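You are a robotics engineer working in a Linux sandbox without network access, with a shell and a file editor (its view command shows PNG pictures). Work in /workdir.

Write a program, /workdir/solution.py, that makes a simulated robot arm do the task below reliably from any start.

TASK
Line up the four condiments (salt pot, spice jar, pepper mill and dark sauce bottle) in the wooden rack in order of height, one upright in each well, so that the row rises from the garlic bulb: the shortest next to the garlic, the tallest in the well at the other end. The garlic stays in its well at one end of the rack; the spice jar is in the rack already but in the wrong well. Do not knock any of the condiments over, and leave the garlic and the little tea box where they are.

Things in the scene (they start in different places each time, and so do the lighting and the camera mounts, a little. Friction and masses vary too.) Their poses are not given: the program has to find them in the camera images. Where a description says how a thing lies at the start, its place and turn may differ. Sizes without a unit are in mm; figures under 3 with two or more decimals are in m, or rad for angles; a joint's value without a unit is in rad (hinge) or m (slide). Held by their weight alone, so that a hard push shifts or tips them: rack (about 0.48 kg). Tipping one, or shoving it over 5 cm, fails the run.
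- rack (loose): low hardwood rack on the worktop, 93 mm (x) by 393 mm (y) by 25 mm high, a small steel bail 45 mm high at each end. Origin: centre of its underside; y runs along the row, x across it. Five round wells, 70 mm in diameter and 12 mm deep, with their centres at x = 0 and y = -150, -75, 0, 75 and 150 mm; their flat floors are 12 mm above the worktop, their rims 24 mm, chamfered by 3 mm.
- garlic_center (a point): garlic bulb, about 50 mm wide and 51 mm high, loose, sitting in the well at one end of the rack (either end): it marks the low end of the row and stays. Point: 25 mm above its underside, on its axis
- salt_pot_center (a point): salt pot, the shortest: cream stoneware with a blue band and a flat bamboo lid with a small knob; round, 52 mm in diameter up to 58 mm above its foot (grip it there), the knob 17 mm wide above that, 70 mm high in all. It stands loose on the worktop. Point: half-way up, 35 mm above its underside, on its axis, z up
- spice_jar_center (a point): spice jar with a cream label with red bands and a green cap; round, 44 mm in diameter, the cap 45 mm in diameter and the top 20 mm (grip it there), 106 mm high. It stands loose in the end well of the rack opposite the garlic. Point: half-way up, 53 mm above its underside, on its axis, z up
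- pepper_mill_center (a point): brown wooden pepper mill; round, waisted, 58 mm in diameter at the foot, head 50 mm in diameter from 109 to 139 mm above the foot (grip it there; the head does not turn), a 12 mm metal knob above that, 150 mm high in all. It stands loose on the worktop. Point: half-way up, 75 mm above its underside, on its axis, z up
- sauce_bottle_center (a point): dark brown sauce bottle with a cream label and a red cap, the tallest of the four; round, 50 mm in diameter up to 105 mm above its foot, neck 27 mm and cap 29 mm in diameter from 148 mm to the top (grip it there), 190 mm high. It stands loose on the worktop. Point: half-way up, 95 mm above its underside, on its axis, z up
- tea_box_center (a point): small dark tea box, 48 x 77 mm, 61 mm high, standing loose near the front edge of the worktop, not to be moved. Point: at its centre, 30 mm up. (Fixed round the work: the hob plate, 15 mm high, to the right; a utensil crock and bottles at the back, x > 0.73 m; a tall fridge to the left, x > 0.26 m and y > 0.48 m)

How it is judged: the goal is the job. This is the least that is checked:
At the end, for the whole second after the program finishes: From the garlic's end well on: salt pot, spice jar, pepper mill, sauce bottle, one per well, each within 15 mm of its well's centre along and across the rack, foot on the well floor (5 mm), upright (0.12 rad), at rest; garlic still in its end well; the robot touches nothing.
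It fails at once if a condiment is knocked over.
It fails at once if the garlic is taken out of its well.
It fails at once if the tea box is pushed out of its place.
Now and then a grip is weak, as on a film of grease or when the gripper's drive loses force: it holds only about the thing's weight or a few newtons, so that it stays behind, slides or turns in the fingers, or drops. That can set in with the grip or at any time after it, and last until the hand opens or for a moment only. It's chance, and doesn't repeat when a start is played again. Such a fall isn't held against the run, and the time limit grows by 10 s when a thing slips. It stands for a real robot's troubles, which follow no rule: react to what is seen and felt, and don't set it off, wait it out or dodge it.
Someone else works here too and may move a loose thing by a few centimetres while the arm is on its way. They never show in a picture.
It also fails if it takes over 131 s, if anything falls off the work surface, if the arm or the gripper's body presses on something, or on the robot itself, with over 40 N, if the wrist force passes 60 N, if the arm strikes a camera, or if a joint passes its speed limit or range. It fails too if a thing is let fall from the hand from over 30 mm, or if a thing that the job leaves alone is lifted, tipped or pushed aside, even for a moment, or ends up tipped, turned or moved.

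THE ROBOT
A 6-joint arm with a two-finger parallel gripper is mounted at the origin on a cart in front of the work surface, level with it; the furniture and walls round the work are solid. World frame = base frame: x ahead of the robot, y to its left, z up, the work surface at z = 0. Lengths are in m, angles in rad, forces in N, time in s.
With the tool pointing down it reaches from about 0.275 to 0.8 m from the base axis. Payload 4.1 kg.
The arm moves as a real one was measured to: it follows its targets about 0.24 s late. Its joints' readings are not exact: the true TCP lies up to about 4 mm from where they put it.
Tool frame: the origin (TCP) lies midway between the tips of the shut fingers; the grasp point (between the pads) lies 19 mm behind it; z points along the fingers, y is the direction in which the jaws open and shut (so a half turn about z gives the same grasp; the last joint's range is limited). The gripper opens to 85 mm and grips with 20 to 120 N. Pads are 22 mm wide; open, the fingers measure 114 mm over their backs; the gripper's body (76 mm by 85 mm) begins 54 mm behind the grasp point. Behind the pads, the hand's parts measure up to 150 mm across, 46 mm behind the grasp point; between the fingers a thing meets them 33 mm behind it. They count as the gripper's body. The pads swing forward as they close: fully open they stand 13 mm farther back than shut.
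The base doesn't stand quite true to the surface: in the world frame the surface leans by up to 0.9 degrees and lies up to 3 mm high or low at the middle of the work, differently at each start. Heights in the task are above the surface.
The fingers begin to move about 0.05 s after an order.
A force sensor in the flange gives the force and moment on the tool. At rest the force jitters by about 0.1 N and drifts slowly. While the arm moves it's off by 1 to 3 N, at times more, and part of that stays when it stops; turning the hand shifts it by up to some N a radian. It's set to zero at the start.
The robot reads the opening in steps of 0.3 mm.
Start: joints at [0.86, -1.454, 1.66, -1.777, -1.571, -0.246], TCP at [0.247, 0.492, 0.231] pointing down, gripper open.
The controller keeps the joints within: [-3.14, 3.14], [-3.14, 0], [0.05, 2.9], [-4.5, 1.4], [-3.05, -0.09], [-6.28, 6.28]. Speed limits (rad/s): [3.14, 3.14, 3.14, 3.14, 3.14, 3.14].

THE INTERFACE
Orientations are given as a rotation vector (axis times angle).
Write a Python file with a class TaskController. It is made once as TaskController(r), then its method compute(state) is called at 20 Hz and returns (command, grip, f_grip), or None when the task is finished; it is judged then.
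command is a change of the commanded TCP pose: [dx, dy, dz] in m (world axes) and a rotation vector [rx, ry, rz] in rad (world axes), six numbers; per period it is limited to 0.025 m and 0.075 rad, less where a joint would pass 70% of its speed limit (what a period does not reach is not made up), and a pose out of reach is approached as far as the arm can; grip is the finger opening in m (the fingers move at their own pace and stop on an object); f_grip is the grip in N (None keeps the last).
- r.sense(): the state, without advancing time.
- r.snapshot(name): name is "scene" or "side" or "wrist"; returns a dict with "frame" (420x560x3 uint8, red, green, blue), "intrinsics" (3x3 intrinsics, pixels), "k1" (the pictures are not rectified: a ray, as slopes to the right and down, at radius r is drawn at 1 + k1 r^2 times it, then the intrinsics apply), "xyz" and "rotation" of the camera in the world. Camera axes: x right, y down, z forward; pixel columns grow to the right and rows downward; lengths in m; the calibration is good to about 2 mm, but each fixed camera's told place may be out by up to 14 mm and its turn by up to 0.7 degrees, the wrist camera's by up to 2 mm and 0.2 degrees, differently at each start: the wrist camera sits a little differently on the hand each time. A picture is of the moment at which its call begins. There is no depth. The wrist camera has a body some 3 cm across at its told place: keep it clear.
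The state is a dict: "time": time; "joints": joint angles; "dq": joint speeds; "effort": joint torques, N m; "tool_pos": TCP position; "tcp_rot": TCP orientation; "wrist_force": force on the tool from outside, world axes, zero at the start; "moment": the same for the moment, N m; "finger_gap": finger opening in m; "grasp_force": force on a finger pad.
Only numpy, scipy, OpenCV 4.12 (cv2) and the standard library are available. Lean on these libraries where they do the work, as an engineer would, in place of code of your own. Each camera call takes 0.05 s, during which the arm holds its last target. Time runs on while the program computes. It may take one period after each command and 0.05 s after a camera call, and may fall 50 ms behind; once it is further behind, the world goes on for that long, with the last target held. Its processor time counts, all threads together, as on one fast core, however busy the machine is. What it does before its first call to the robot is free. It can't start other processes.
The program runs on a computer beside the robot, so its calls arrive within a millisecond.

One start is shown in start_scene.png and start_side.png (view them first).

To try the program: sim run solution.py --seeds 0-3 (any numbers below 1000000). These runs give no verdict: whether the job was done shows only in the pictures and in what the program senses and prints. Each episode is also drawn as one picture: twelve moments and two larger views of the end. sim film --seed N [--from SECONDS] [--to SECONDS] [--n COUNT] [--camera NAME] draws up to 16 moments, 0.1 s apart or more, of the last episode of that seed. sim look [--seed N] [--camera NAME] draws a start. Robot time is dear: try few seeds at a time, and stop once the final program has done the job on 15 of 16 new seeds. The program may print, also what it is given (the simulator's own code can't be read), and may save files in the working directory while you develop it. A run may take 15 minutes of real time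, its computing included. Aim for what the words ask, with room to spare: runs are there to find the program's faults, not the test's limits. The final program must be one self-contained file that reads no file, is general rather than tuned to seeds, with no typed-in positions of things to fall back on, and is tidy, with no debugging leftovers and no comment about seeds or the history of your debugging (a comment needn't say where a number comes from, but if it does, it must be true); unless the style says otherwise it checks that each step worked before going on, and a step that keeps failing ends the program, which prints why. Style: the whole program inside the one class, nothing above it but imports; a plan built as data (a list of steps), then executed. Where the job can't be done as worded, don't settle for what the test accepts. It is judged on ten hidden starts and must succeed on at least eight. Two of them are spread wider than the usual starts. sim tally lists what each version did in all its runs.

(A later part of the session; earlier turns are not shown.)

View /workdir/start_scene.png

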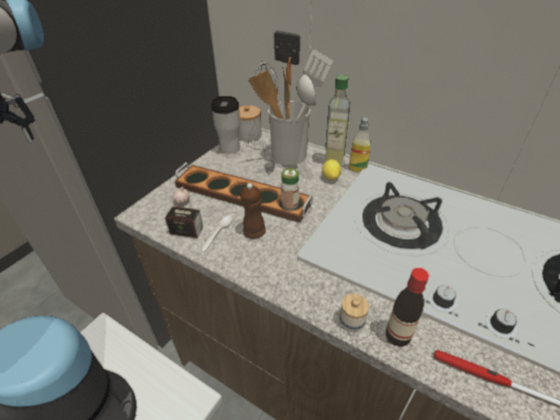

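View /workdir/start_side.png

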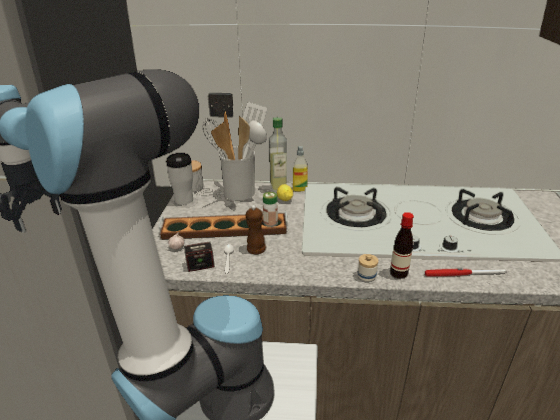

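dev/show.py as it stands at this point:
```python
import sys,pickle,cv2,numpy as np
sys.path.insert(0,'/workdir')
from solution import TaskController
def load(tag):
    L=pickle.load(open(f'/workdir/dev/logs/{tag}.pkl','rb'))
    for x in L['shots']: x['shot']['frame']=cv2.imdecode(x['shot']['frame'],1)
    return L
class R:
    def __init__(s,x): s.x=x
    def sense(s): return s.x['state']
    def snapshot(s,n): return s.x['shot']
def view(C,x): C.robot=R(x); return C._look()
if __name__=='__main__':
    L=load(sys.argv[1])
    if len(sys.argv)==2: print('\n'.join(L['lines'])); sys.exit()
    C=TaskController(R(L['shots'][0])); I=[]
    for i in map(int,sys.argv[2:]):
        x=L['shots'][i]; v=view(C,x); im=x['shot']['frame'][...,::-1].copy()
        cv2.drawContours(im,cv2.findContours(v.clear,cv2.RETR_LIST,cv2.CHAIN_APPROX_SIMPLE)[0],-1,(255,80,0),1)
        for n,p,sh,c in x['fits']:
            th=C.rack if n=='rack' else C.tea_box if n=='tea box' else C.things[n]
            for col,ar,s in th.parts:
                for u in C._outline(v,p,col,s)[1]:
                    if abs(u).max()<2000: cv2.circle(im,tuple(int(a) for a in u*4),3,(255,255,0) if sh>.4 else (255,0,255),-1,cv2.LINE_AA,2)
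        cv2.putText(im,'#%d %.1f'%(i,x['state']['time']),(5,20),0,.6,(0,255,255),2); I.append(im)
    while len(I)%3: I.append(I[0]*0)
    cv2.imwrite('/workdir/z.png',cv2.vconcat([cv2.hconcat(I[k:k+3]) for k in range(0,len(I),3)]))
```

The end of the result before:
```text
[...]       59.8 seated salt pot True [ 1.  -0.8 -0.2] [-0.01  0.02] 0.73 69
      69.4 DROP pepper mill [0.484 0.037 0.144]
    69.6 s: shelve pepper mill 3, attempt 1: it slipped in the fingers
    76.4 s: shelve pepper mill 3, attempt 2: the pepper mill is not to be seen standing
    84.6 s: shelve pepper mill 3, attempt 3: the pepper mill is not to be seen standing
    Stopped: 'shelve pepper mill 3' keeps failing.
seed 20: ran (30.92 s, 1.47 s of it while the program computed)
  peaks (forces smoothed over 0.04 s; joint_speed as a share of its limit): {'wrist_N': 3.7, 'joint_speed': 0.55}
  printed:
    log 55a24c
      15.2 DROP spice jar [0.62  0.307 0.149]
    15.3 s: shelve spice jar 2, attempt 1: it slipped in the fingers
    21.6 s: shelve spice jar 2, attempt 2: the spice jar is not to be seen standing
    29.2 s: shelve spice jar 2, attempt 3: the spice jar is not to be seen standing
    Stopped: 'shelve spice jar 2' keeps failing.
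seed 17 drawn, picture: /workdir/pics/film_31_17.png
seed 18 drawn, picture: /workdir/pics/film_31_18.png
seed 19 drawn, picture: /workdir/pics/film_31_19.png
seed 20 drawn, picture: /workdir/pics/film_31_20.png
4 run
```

```bash
cd /workdir; python3 -c "
import cv2
cv2.imwrite('z.png',cv2.vconcat([cv2.imread(f'pics/film_31_{i}.png')[675:] for i in (17,18,19,20)]))"; sim film --seed 19 --from 69.3 --to 71.5 --n 12 --camera scene; f(){ echo "== $1"; python3 dev/show.py $1 | awk -v a=$2 -v b=$3 '$1>a && $1<b'| cut -c1-165 | grep -E "$4"; }; f d9b561 51 56 "mill|ROUTE"; f 738503 15.7 24 jar;f 738503 43 46 salt;  python3 dev/show.py 55a24c | grep -E "tea|ROUTE"
```

View /workdir/z.png

```text
picture: /workdir/pics/part_0_19.png
== d9b561
51.08 #142 HELD pepper mill [ -2.1  -1.8 106. ] [0.026 0.021] d [ 0.1 -0.1  0.3] 0.87 141 gap 46.1 gf 41.2 [ 1.7 -2.4 -2.5] [559. 205. 147.]
51.17 #143 HELD pepper mill [ -2.   -1.8 105.9] [0.026 0.021] d [ 0.  -0.1  0.1] 0.87 141 gap 46.1 gf 41.2 [ 1.5 -2.3 -2.4] [569. 210. 147.]
51.27 #144 HELD pepper mill [ -1.7  -1.7 105.8] [0.024 0.02 ] d [-0.1 -0.3  0.1] 0.85 139 gap 46.1 gf 41.2 [ 0.9 -1.9 -1.5] [581. 214. 147.]
51.38 #145 HELD pepper mill [ -1.7  -1.4 105.6] [0.025 0.019] d [-0.2  0.   0.2] 0.79 129 gap 46.1 gf 41.2 [ 2.8 -2.  -1.4] [593. 215. 147.]
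51.48 #146 HELD pepper mill [ -1.9  -1.6 105.8] [0.025 0.02 ] d [ 0.1  0.1 -0.1] 0.84 137 gap 46.1 gf 41.2 [ 2.4 -2.8 -1.7] [601. 216. 146.]
51.58 #147 HELD pepper mill [ -1.9  -1.5 105.8] [0.026 0.02 ] d [-0.1  0.  -0. ] 0.84 137 gap 46.1 gf 41.2 [ 2.  -2.2 -1.3] [605. 217. 146.]
51.67 #148 HELD pepper mill [ -1.7  -1.3 105.7] [0.024 0.019] d [-0.1 -0.3  0.1] 0.83 136 gap 46.1 gf 41.2 [ 1.8 -2.5 -1.7] [607. 217. 146.]
51.77 #149 HELD pepper mill [ -1.7  -1.4 105.6] [0.025 0.019] d [0.  0.1 0.1] 0.86 140 gap 46.1 gf 41.2 [ 1.2 -2.4 -1.5] [608. 217. 146.]
51.92 #151 HELD pepper mill [ -1.7  -1.4 105.8] [0.024 0.019] d [-0.  -0.  -0.2] 0.85 139 gap 46.1 gf 41.2 [ 1.2 -2.2 -1.8] [608. 217. 146.]
52.02 #152 HELD pepper mill [ -1.8  -1.4 105.7] [0.025 0.019] d [-0.   0.   0.1] 0.83 136 gap 46.1 gf 41.2 [ 1.1 -2.9 -2. ] [608. 218. 146.]
52.12 #153 HELD pepper mill [ -1.8  -1.4 105.7] [0.025 0.019] d [0.1 0.1 0.1] 0.85 138 gap 46.1 gf 41.2 [ 1.3 -3.1 -1.8] [608. 218. 146.]
52.23 #154 HELD pepper mill [ -1.8  -1.4 105.6] [0.026 0.019] d [-0.   0.   0.1] 0.82 134 gap 46.1 gf 41.2 [ 1.7 -2.6 -1.9] [608. 219. 146.]
52.33 #155 HELD pepper mill [ -1.8  -1.4 105.8] [0.025 0.019] d [-0.  -0.  -0.2] 0.83 136 gap 46.1 gf 41.2 [ 1.7 -2.9 -1.9] [607. 219. 146.]
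52.42 #156 HELD pepper mill [ -1.8  -1.4 105.5] [0.026 0.019] d [0.  0.  0.3] 0.82 133 gap 46.1 gf 41.2 [ 1.5 -2.8 -1.7] [607. 219. 146.]
52.52 #157 HELD pepper mill [ -1.9   0.  106.4] [0.024 0.007] d [-1.4 -0.1 -0.9] 0.85 139 gap 46.1 gf 40.3 [ 2.2 -3.1 -1. ] [607. 219. 144.]
52.62 #158 HELD pepper mill [ -1.4  -2.  106.4] [0.016 0.024] d [ 2.  -0.2  0. ] 0.31 51 gap 46.6 gf 14.4 [ 1.3 -3.  -0.2] [607. 219. 143.]
52.88 #159 HELD pepper mill [ -1.8  -1.8 111.8] [0.001 0.016] d [ 1.8  0.1 -5.3] 0.37 58 gap 46.6 gf 13.8 [ 2.  -2.4  1. ] [607. 219. 143.]
52.88 #159 HELD pepper mill [ -1.3  16.2 111.8] [ 0.018 -0.126] d [-16.   -2.6  -5.3] 0.84 133 gap 46.6 gf 13.8 [ 2.  -2.4  1. ] [607. 219. 143.]
52.88 #159 HELD pepper mill [-11.1  21.2  80.2] [ 0.214 -0.12 ] d [-18.4 -24.4  21.8] 0.11 20 gap 46.6 gf 13.8 [ 2.  -2.4  1. ] [607. 219. 143.]
52.88 #159 HELD pepper mill [  6.5  -4.1 115.9] [-0.07   0.039] d [  1.3  23.3 -12.9] 0.53 83 gap 46.6 gf 13.8 [ 2.  -2.4  1. ] [607. 219. 143.]
52.88 #159 HELD pepper mill [ -1.3  16.3 112. ] [ 0.017 -0.126] d [-16.1  -2.6   9.4] 0.86 136 gap 46.6 gf 13.8 [ 2.  -2.4  1. ] [607. 219. 143.]
52.88 #159 HELD pepper mill [ -5.6  16.3 111.9] [ 0.051 -0.127] d [-12.4 -33.    4.7] 0.69 108 gap 46.6 gf 13.8 [ 2.  -2.4  1. ] [607. 219. 143.]
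52.88 #159 HELD pepper mill [ 14.9  11.9 113.2] [-0.102 -0.098] d [-14.   16.7   4.3] 0.37 60 gap 46.6 gf 13.8 [ 2.  -2.4  1. ] [607. 219. 143.]
52.88 #159 HELD pepper mill [  6.2  -4.4 116.4] [-0.055  0.041] d [ 5.3 -7.4 20. ] 0.46 71 gap 46.6 gf 13.8 [ 2.  -2.4  1. ] [607. 219. 143.]
52.88 #159 HELD pepper mill [-15.7  16.7 111.8] [ 0.135 -0.131] d [-13.5 -26.7  19.3] 0.56 85 gap 46.6 gf 13.8 [ 2.  -2.4  1. ] [607. 219. 143.]
52.88 #159 HELD pepper mill [ 28.8  10.9 126. ] [-0.136 -0.055] d [-11.8   6.8   6. ] 0.16 24 gap 46.6 gf 13.8 [ 2.  -2.4  1. ] [607. 219. 143.]
54.20 #160 HELD pepper mill [ -1.3  16.  113.5] [ 0.014 -0.126] d [ 0.2  0.  -1.4] 0.89 140 gap 45.3 gf 41.1 [ 0.9 -2.8 -1.2] [624. 222. 149.]
55.60 #161 HELD pepper mill [ -1.2  16.4 113.3] [ 0.014 -0.129] d [-0.3 -0.1  0.2] 0.91 143 gap 45.3 gf 42.0 [-0.3 -3.1  7.8] [625. 222. 136.]
55.60 stand pepper mill True hand +5.7 foot +5.8 [0.608 0.221 0.017] [-0.3 -3.1  7.8]
== 738503
15.85 #28 HELD spice jar [-2.3 -0.4 74. ] [0.031 0.004] d [-0.4 -0.8  0.3] 0.92 92 gap 44.0 gf 40.9 [-0.3 -0.9 -1. ] [604. 254. 109.]
15.95 #29 HELD spice jar [-2.7 -1.3 74.2] [0.034 0.013] d [ 0.9  0.4 -0.2] 0.89 88 gap 44.0 gf 40.9 [-0.5 -1.1 -1.3] [604. 252. 109.]
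16.05 #30 HELD spice jar [-1.3 -1.  74.6] [0.018 0.009] d [-0.3 -1.4 -0.4] 0.89 88 gap 44.0 gf 40.9 [ 0.5  0.3 -1.9] [604. 247. 110.]
16.15 #31 HELD spice jar [ 5.6  2.3 80.8] [-0.054 -0.016] d [-3.5 -6.8 -6.2] 0.39 37 gap 47.1 gf 1.1 [-0.1  1.1  0.2] [604. 239. 110.]
16.40 #32 HELD spice jar [-23.4   0.5  95.4] [ 0.071 -0.013] d [ -0.8  22.2 -20.8] 0.62 52 gap 39.6 gf 38.4 [-1.1 -3.   4.9] [604. 226. 110.]
16.40 #32 HELD spice jar [-22.    2.5  95.3] [ 0.056 -0.033] d [ -2.9  20.8 -20.7] 0.63 53 gap 39.6 gf 38.4 [-1.1 -3.   4.9] [604. 226. 110.]
16.40 #32 HELD spice jar [-44.4 -10.5  86. ] [0.321 0.117] d [ 10.1  19.4 -14.7] 0.67 56 gap 39.6 gf 38.4 [-1.1 -3.   4.9] [604. 226. 110.]
16.40 #32 HELD spice jar [-5.8  4.8 92. ] [-0.102 -0.059] d [ -5.   28.1 -20.1] 0.53 45 gap 39.6 gf 38.4 [-1.1 -3.   4.9] [604. 226. 110.]
16.40 #32 HELD spice jar [ 2.9  1.6 86.5] [0.002 0.007] d [-2.8 -4.1  3. ] 0.12 11 gap 39.6 gf 38.4 [-1.1 -3.   4.9] [604. 226. 110.]
16.40 #32 HELD spice jar [-41.   -2.7 101.3] [0.23 0.01] d [  2.   12.6 -15.4] 0.56 44 gap 39.6 gf 38.4 [-1.1 -3.   4.9] [604. 226. 110.]
16.40 #32 HELD spice jar [29.3  1.8 75.1] [-0.227 -0.002] d [-3.  -3.4 11.4] 0.10 10 gap 39.6 gf 38.4 [-1.1 -3.   4.9] [604. 226. 110.]
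16.40 #32 HELD spice jar [ 1.8  0.5 97.7] [0.009 0.01 ] d [-1.6 -3.1  6.8] 0.08 7 gap 39.6 gf 38.4 [-1.1 -3.   4.9] [604. 226. 110.]
16.40 #32 HELD spice jar [-42.4  -3.2 108.3] [0.254 0.02 ] d [ 2.5 10.3 -8. ] 0.28 21 gap 39.6 gf 38.4 [-1.1 -3.   4.9] [604. 226. 110.]
16.40 #32 HELD spice jar [ 31.    4.  102.5] [-0.23  -0.006] d [-5.1 -1.3 -1.5] 0.11 9 gap 39.6 gf 38.4 [-1.1 -3.   4.9] [604. 226. 110.]
18.32 #33 HELD spice jar [-35.3 -11.5  91.7] [0.204 0.119] d [  0.7 -10.5  -2.4] 0.70 59 gap 39.6 gf 38.9 [-0.2 -1.2 -0.9] [595. 226. 129.]
19.52 #34 HELD spice jar [-28.6 -11.3  93.5] [0.131 0.119] d [-0.4 -6.9 -0.3] 0.76 64 gap 39.6 gf 39.5 [ 1.5 -0.5  3.8] [594. 223. 122.]
19.52 stand spice jar False hand +11.8 foot +11.7 [0.605 0.239 0.013] [ 1.5 -0.5  3.8]
19.57 #35 HELD spice jar [-23.8 -10.5  94.3] [0.078 0.11 ] d [-0.9 -4.8  0.2] 0.76 64 gap 39.6 gf 39.5 [ 1.1 -0.6  3.2] [594. 223. 122.]
21.47 #36 HELD spice jar [-22.8  -8.3  94.7] [0.065 0.087] d [-2.3 -1.  -0.4] 0.73 61 gap 39.6 gf 39.0 [ 0.1 -1.6 -1.3] [592. 149. 129.]
23.27 #37 HELD spice jar [-24.6  -8.1  93.3] [0.079 0.086] d [-0.1  1.8  1.3] 0.69 58 gap 39.6 gf 40.0 [-0.7 -2.5  6. ] [595. 147. 110.]
23.27 #37 HELD spice jar [-24.8  -8.   93.4] [0.081 0.083] d [-0.2  2.   1.1] 0.69 58 gap 39.6 gf 40.0 [-0.7 -2.5  6. ] [595. 147. 110.]
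23.27 #37 HELD spice jar [-39.7  -4.8  90.1] [0.25  0.048] d [ -3.8 -11.   -3.9] 0.62 52 gap 39.6 gf 40.0 [-0.7 -2.5  6. ] [595. 147. 110.]
23.27 #37 HELD spice jar [  1.1  -3.7 102.2] [-0.228  0.017] d [-4.4  4.9 -5.7] 0.55 43 gap 39.6 gf 40.0 [-0.7 -2.5  6. ] [595. 147. 110.]
23.27 #37 HELD spice jar [-30.4 -14.7 104.6] [0.143 0.125] d [6.7 7.7 4.6] 0.22 17 gap 39.6 gf 40.0 [-0.7 -2.5  6. ] [595. 147. 110.]
23.27 #37 HELD spice jar [-35.4  -6.   91.7] [0.199 0.062] d [ -2.9 -18.1   9.5] 0.65 55 gap 39.6 gf 40.0 [-0.7 -2.5  6. ] [595. 147. 110.]
23.27 #37 HELD spice jar [  5.8 -13.1 106.7] [-0.193  0.113] d [4.9 4.3 4.3] 0.19 15 gap 39.6 gf 40.0 [-0.7 -2.5  6. ] [595. 147. 110.]
23.27 #37 HELD spice jar [-28.   -9.4 117.5] [0.086 0.081] d [1.3 5.6 6.9] 0.22 16 gap 39.6 gf 40.0 [-0.7 -2.5  6. ] [595. 147. 110.]
23.27 #37 HELD spice jar [-49.2  -3.3 104.6] [0.291 0.015] d [-5.2 -7.8 10.4] 0.60 45 gap 39.6 gf 40.0 [-0.7 -2.5  6. ] [595. 147. 110.]
23.27 #37 HELD spice jar [ 19.3  -5.8 125.3] [-0.197  0.052] d [-2.6 -5.5  0.9] 0.17 12 gap 39.6 gf 40.0 [-0.7 -2.5  6. ] [595. 147. 110.]
23.27 stand spice jar True hand +1.9 foot +2.8 [0.603 0.164 0.013] [-0.7 -2.5  6. ]
== 738503
43.42 #92 fit salt pot [ 441.1 -279.5   -2.1] [-0.001 -0.001] d [-0.1 -0.1  0.3] 0.89 122
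43.87 #93 HELD salt pot [ 0.2 -0.4 27.7] [-0.001  0.007] d [ 0.7 -0.   0.3] 0.80 114 gap 51.0 gf 40.8 [-0.  -0.9  3.8] [ 441. -280.   26.]
43.97 #94 HELD salt pot [ 0.2 -0.2 27.5] [-0.002  0.004] d [-0.1 -0.2  0.2] 0.81 113 gap 51.0 gf 41.2 [ 1.  -1.1  2.4] [ 441. -280.   26.]
44.07 #95 HELD salt pot [ 0.4 -0.1 27.7] [-0.003  0.003] d [ 0.  -0.2 -0.2] 0.82 118 gap 52.1 gf 7.2 [ 0.5 -1.7 -0.7] [ 441. -279.   26.]
44.32 #96 HELD salt pot [ 0.4 -0.1 30.2] [-0.004  0.002] d [ 0.1  0.  -2.6] 0.82 117 gap 51.0 gf 41.9 [ 0.9 -0.8 -2.1] [ 441. -279.   29.]
44.62 stand salt pot False hand +0.1 foot +0.9 [ 0.442 -0.28  -0.002] [-1.5 -0.1  9.3]
44.62 #97 HELD salt pot [ 0.1 -0.2 30.3] [0.001 0.004] d [-0.1  0.3 -0. ] 0.84 119 gap 51.0 gf 42.8 [-1.5 -0.1  9.3] [ 442. -280.   28.]
45.82 #98 HELD salt pot [ 0.6 -0.4 26. ] [0.001 0.008] d [ 0.4 -0.3  4.3] 0.79 109 gap 51.3 gf 39.0 [-1.4  0.1 13.9] [ 442. -281.   24.]
45.82 stand salt pot True hand -4.0 foot +0.3 [ 0.442 -0.28  -0.002] [-1.4  0.1 13.9]
6.60 #4 fit tea box [399.9 217.3  -0.4] [0.    0.001] d [ 1.9 -0.7 -0.1] 0.49 70
6.60 #4 fit tea box [394.6 255.5  -0.3] [ 0. -0.] d [ 3.6  2.5 -0. ] 0.23 26
6.60 #4 fit tea box [414.  186.   -0.3] [0. 0.] d [ 2. -4. -0.] 0.18 28
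13.65 ROUTE [[0.619, 0.312, 0.149, -1.36], [0.627, 0.275, 0.149, -1.362], [0.634, 0.238, 0.149, -1.365], [0.642, 0.201, 0.149, -1.366], [0.649, 0.164, 0.149, -1.366]] room 0.1
```

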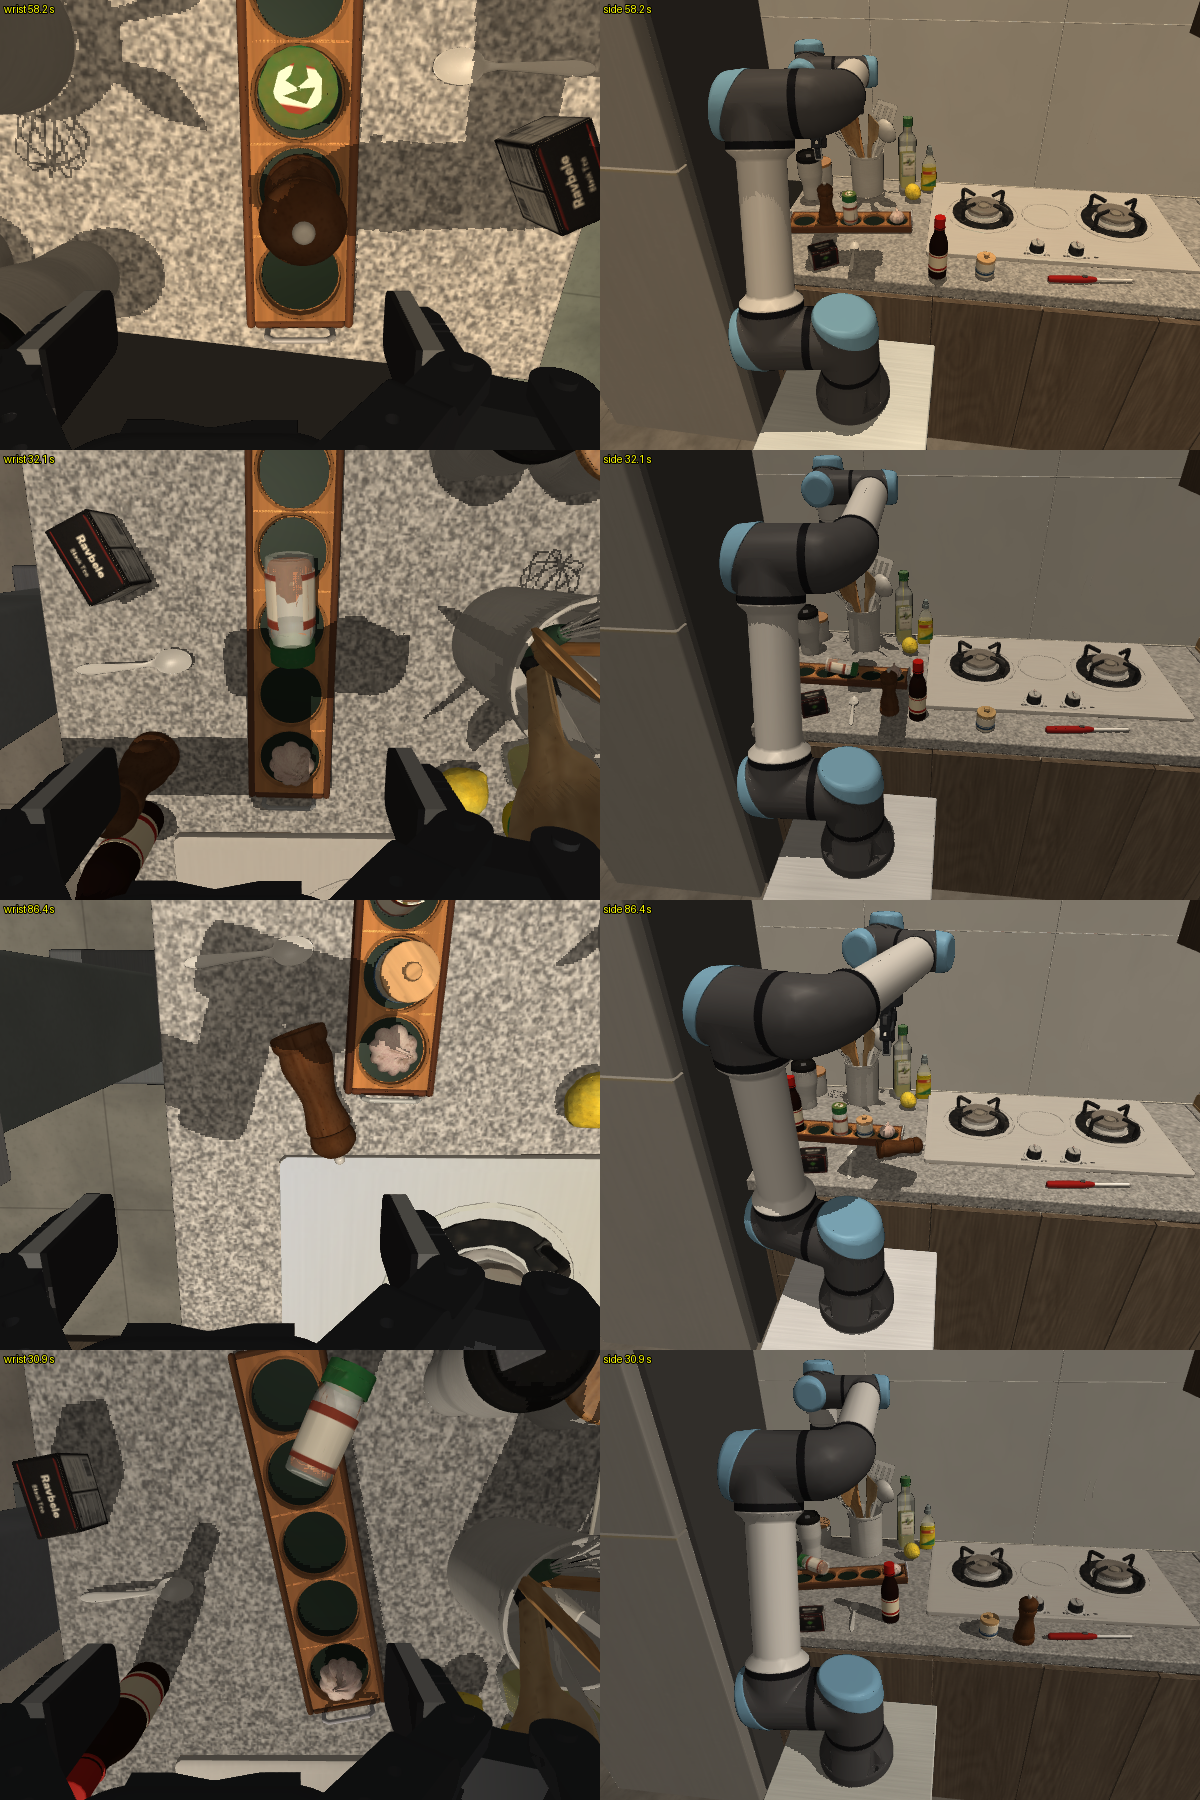

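View /workdir/pics/part_0_19.png

```bash
cd /workdir; f(){ echo "== $1"; python3 dev/show.py $1 | awk -v a=$2 -v b=$3 '$1>a && $1<b'| cut -c1-165 | grep -E "$4"; }; f 738503 69.2 72 mill; f cfe1b7 15.2 18 jar; for t in dev/logs/*.pkl; do python3 - $t <<'E'
import sys,pickle
L=pickle.load(open(sys.argv[1],'rb'));print(sys.argv[1],[' '.join(l.split()[-2:]) for l in L['lines'] if 'tea' in l][:3])
E
done
```

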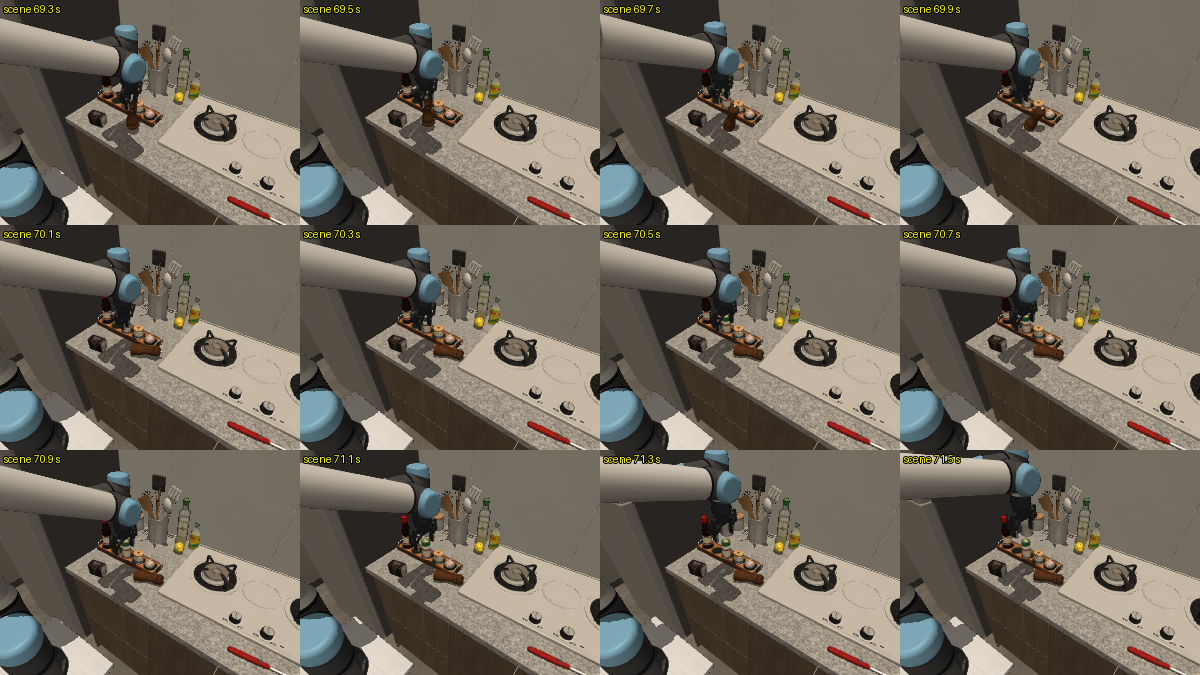

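```text
== 738503
69.27 #209 HELD pepper mill [  0.6  -0.3 108. ] [-0.021 -0.   ] d [-0.  -0.   0.1] 0.86 142 gap 46.4 gf 41.2 [ 0.2 -1.5 -2.9] [483.  23. 144.]
69.37 #210 HELD pepper mill [  0.6  -0.3 107.7] [-0.02  0.  ] d [ 0.1 -0.   0.2] 0.88 145 gap 46.4 gf 41.2 [ 0.7 -2.  -2.3] [484.  37. 144.]
69.47 #211 HELD pepper mill [  0.5  -0.3 107.9] [-0.021 -0.   ] d [-0.   0.  -0.2] 0.85 141 gap 46.4 gf 41.2 [-0.2 -1.  -0.9] [486.  52. 144.]
69.57 #212 HELD pepper mill [ -1.2   0.4 122.3] [-0.007 -0.01 ] d [ -0.7   1.8 -14.4] 0.50 74 gap 49.5 gf 0.0 [ 0.2 -0.9 -1.3] [488.  66. 144.]
69.82 #213 HELD pepper mill [  4.9  -2.9 106.6] [-0.043  0.013] d [ 2.5 -4.4  1.4] 0.04 7 gap 36.0 gf 0.0 [-0.5 -1.4  0.5] [490.  82. 144.]
69.82 #213 HELD pepper mill [  8.1  -0.9 109.7] [-0.059  0.017] d [ 0.4 -7.6 -1.8] 0.05 9 gap 36.0 gf 0.0 [-0.5 -1.4  0.5] [490.  82. 144.]
69.82 #213 HELD pepper mill [-21.5   2.9 106.2] [ 0.182 -0.015] d [-3.5 -9.6 -2.1] 0.01 1 gap 36.0 gf 0.0 [-0.5 -1.4  0.5] [490.  82. 144.]
69.82 #213 HELD pepper mill [ 31.4   0.3 115.6] [-0.178 -0.066] d [ -0.6   0.8 -11.8] 0.14 23 gap 36.0 gf 0.0 [-0.5 -1.4  0.5] [490.  82. 144.]
69.82 #213 HELD pepper mill [  6.3  -1.7 121.8] [-0.048 -0.003] d [ 1.3 -5.8  1.1] 0.05 8 gap 36.0 gf 0.0 [-0.5 -1.4  0.5] [490.  82. 144.]
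69.82 #213 HELD pepper mill [-25.9   5.4 120.6] [ 0.186 -0.026] d [-5.9 -8.8 -2. ] 0.01 1 gap 36.0 gf 0.0 [-0.5 -1.4  0.5] [490.  82. 144.]
69.82 #213 HELD pepper mill [ 30.9   0.  127.6] [-0.216 -0.011] d [-0.2  5.  -9.2] 0.13 20 gap 36.0 gf 0.0 [-0.5 -1.4  0.5] [490.  82. 144.]
69.82 #213 HELD pepper mill [  6.3   1.3 139.3] [-0.042  0.003] d [-1.7 -5.7 -1.3] 0.06 8 gap 36.0 gf 0.0 [-0.5 -1.4  0.5] [490.  82. 144.]
69.82 #213 HELD pepper mill [-28.7   4.1 135.3] [ 0.181 -0.02 ] d [-4.6 -9.7 -2.2] 0.01 1 gap 36.0 gf 0.0 [-0.5 -1.4  0.5] [490.  82. 144.]
69.82 #213 HELD pepper mill [ 29.    0.4 135.6] [-0.097  0.004] d [-0.4 10.7 -2.7] 0.14 20 gap 36.0 gf 0.0 [-0.5 -1.4  0.5] [490.  82. 144.]
71.97 #214 fit pepper mill [490.5  81.9  36.5] [0. 0.] d [0. 0. 0.] 0.00 0
71.97 #214 fit pepper mill [536.   94.4  36.4] [0. 0.] d [-2.5  0.5 -0.1] 0.17 17
71.97 #214 fit pepper mill [507.5  33.5  36.5] [-0.  0.] d [-3.  -0.4  0. ] 0.10 9
71.97 #214 fit pepper mill [508.8  64.9  36.4] [0. 0.] d [-1.7 -1.  -0. ] 0.07 7
== cfe1b7
15.24 #22 HELD spice jar [ 0.3  0.8 74.2] [0.004 0.003] d [-0.   0.2 -0. ] 0.96 95 gap 44.0 gf 41.1 [ 4.  -1.2 -1.6] [625. 256. 112.]
15.34 #23 HELD spice jar [ 0.2  0.7 74.4] [0.005 0.003] d [ 0.1  0.1 -0.1] 0.98 97 gap 44.0 gf 41.1 [ 4.2 -1.1 -1.6] [625. 252. 112.]
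15.44 #24 HELD spice jar [-0.3  0.7 74.3] [0.011 0.003] d [-0.   0.5  0.1] 0.97 96 gap 44.0 gf 41.1 [ 4.  -1.  -1.3] [625. 250. 112.]
15.54 #25 HELD spice jar [ 0.4  0.6 74.3] [0.002 0.005] d [ 0.2 -0.7 -0.1] 0.96 95 gap 44.0 gf 41.1 [ 4.1 -0.7 -1.3] [625. 250. 112.]
15.69 #27 HELD spice jar [ 5.  -0.5 78.1] [-0.    -0.005] d [ 1.  -4.6 -3.7] 0.04 4 gap 47.1 gf 0.0 [ 3.9 -0.8 -0.1] [625. 249. 112.]
15.94 #28 HELD spice jar [ 1.1  0.6 74.6] [0.002 0.005] d [-0.1 -0.7 -0.2] 0.01 1 gap 33.7 gf 0.0 [ 4.1 -0.7  0. ] [625. 247. 113.]
15.94 #28 HELD spice jar [ 3.9  1.1 75.4] [0.001 0.005] d [-0.6 -3.5 -1.1] 0.02 2 gap 33.7 gf 0.0 [ 4.1 -0.7  0. ] [625. 247. 113.]
15.94 #28 HELD spice jar [-17.9  -3.2  74.1] [0.25  0.002] d [ 3.7 -5.1 -2.6] 0.03 3 gap 33.7 gf 0.0 [ 4.1 -0.7  0. ] [625. 247. 113.]
15.94 #28 HELD spice jar [27.6  1.  72.6] [-0.244  0.005] d [-0.5 -3.9 -1.3] 0.01 1 gap 33.7 gf 0.0 [ 4.1 -0.7  0. ] [625. 247. 113.]
15.94 #28 HELD spice jar [ -5.    5.7 105.2] [0.009 0.011] d [ -5.1   5.5 -15.9] 0.24 19 gap 33.7 gf 0.0 [ 4.1 -0.7  0. ] [625. 247. 113.]
15.94 #28 HELD spice jar [-27.3  -1.4  93.5] [0.276 0.004] d [ 2.   0.6 -7.4] 0.06 5 gap 33.7 gf 0.0 [ 4.1 -0.7  0. ] [625. 247. 113.]
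15.94 #28 HELD spice jar [25.5  7.3 91.3] [-0.269  0.029] d [-6.7  2.1 -5.5] 0.15 13 gap 33.7 gf 0.0 [ 4.1 -0.7  0. ] [625. 247. 113.]
15.94 #28 HELD spice jar [ -5.6   4.  106. ] [0.011 0.027] d [-3.4  6.1 -1.7] 0.22 17 gap 33.7 gf 0.0 [ 4.1 -0.7  0. ] [625. 247. 113.]
15.94 #28 HELD spice jar [-26.4   4.8 102.1] [0.239 0.014] d [-4.3 -3.9 -1.6] 0.22 17 gap 33.7 gf 0.0 [ 4.1 -0.7  0. ] [625. 247. 113.]
15.94 #28 HELD spice jar [28.4  2.6 99.1] [-0.243  0.004] d [-2.   2.8  1.2] 0.07 6 gap 33.7 gf 0.0 [ 4.1 -0.7  0. ] [625. 247. 113.]
dev/logs/08b077.pkl ['0.23 16', '0.27 17', '0.14 12']
dev/logs/2247c2.pkl ['0.53 81', '0.23 38', '0.12 17']
dev/logs/4f3242.pkl ['0.26 23', '0.45 17', '0.26 16']
dev/logs/55a24c.pkl ['0.49 70', '0.23 26', '0.18 28']
dev/logs/5d97d0.pkl ['0.57 80', '0.20 25', '0.27 38']
dev/logs/689e7f.pkl ['0.24 31', '0.17 25', '0.39 56']
dev/logs/72b57a.pkl ['0.87 47', '0.21 11', '0.20 11']
dev/logs/738503.pkl ['0.54 76', '0.24 35', '0.17 22']
dev/logs/86c1dd.pkl ['0.60 84', '0.15 18', '0.14 22']
dev/logs/92b980.pkl ['0.56 83', '0.29 49', '0.15 20']
dev/logs/a1bc05.pkl ['0.54 77', '0.20 27', '0.31 48']
dev/logs/b19305.pkl ['0.52 75', '0.18 26', '0.23 28']
dev/logs/c66848.pkl ['0.51 68', '0.11 6', '0.16 24']
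dev/logs/cee90e.pkl ['0.58 83', '0.23 33', '0.14 18']
dev/logs/cfe1b7.pkl ['0.66 90', '0.20 29', '0.21 30']
dev/logs/d9b561.pkl ['0.55 86', '0.26 36', '0.18 30']
dev/logs/ddcab8.pkl ['0.40 62', '0.37 63', '0.19 26']
dev/logs/e1878c.pkl ['0.57 84', '0.27 36', '0.29 47']
dev/logs/e8565b.pkl ['0.69 43', '0.22 18', '0.23 18']
dev/logs/f766f1.pkl ['0.61 83', '0.21 31', '0.26 35']
```

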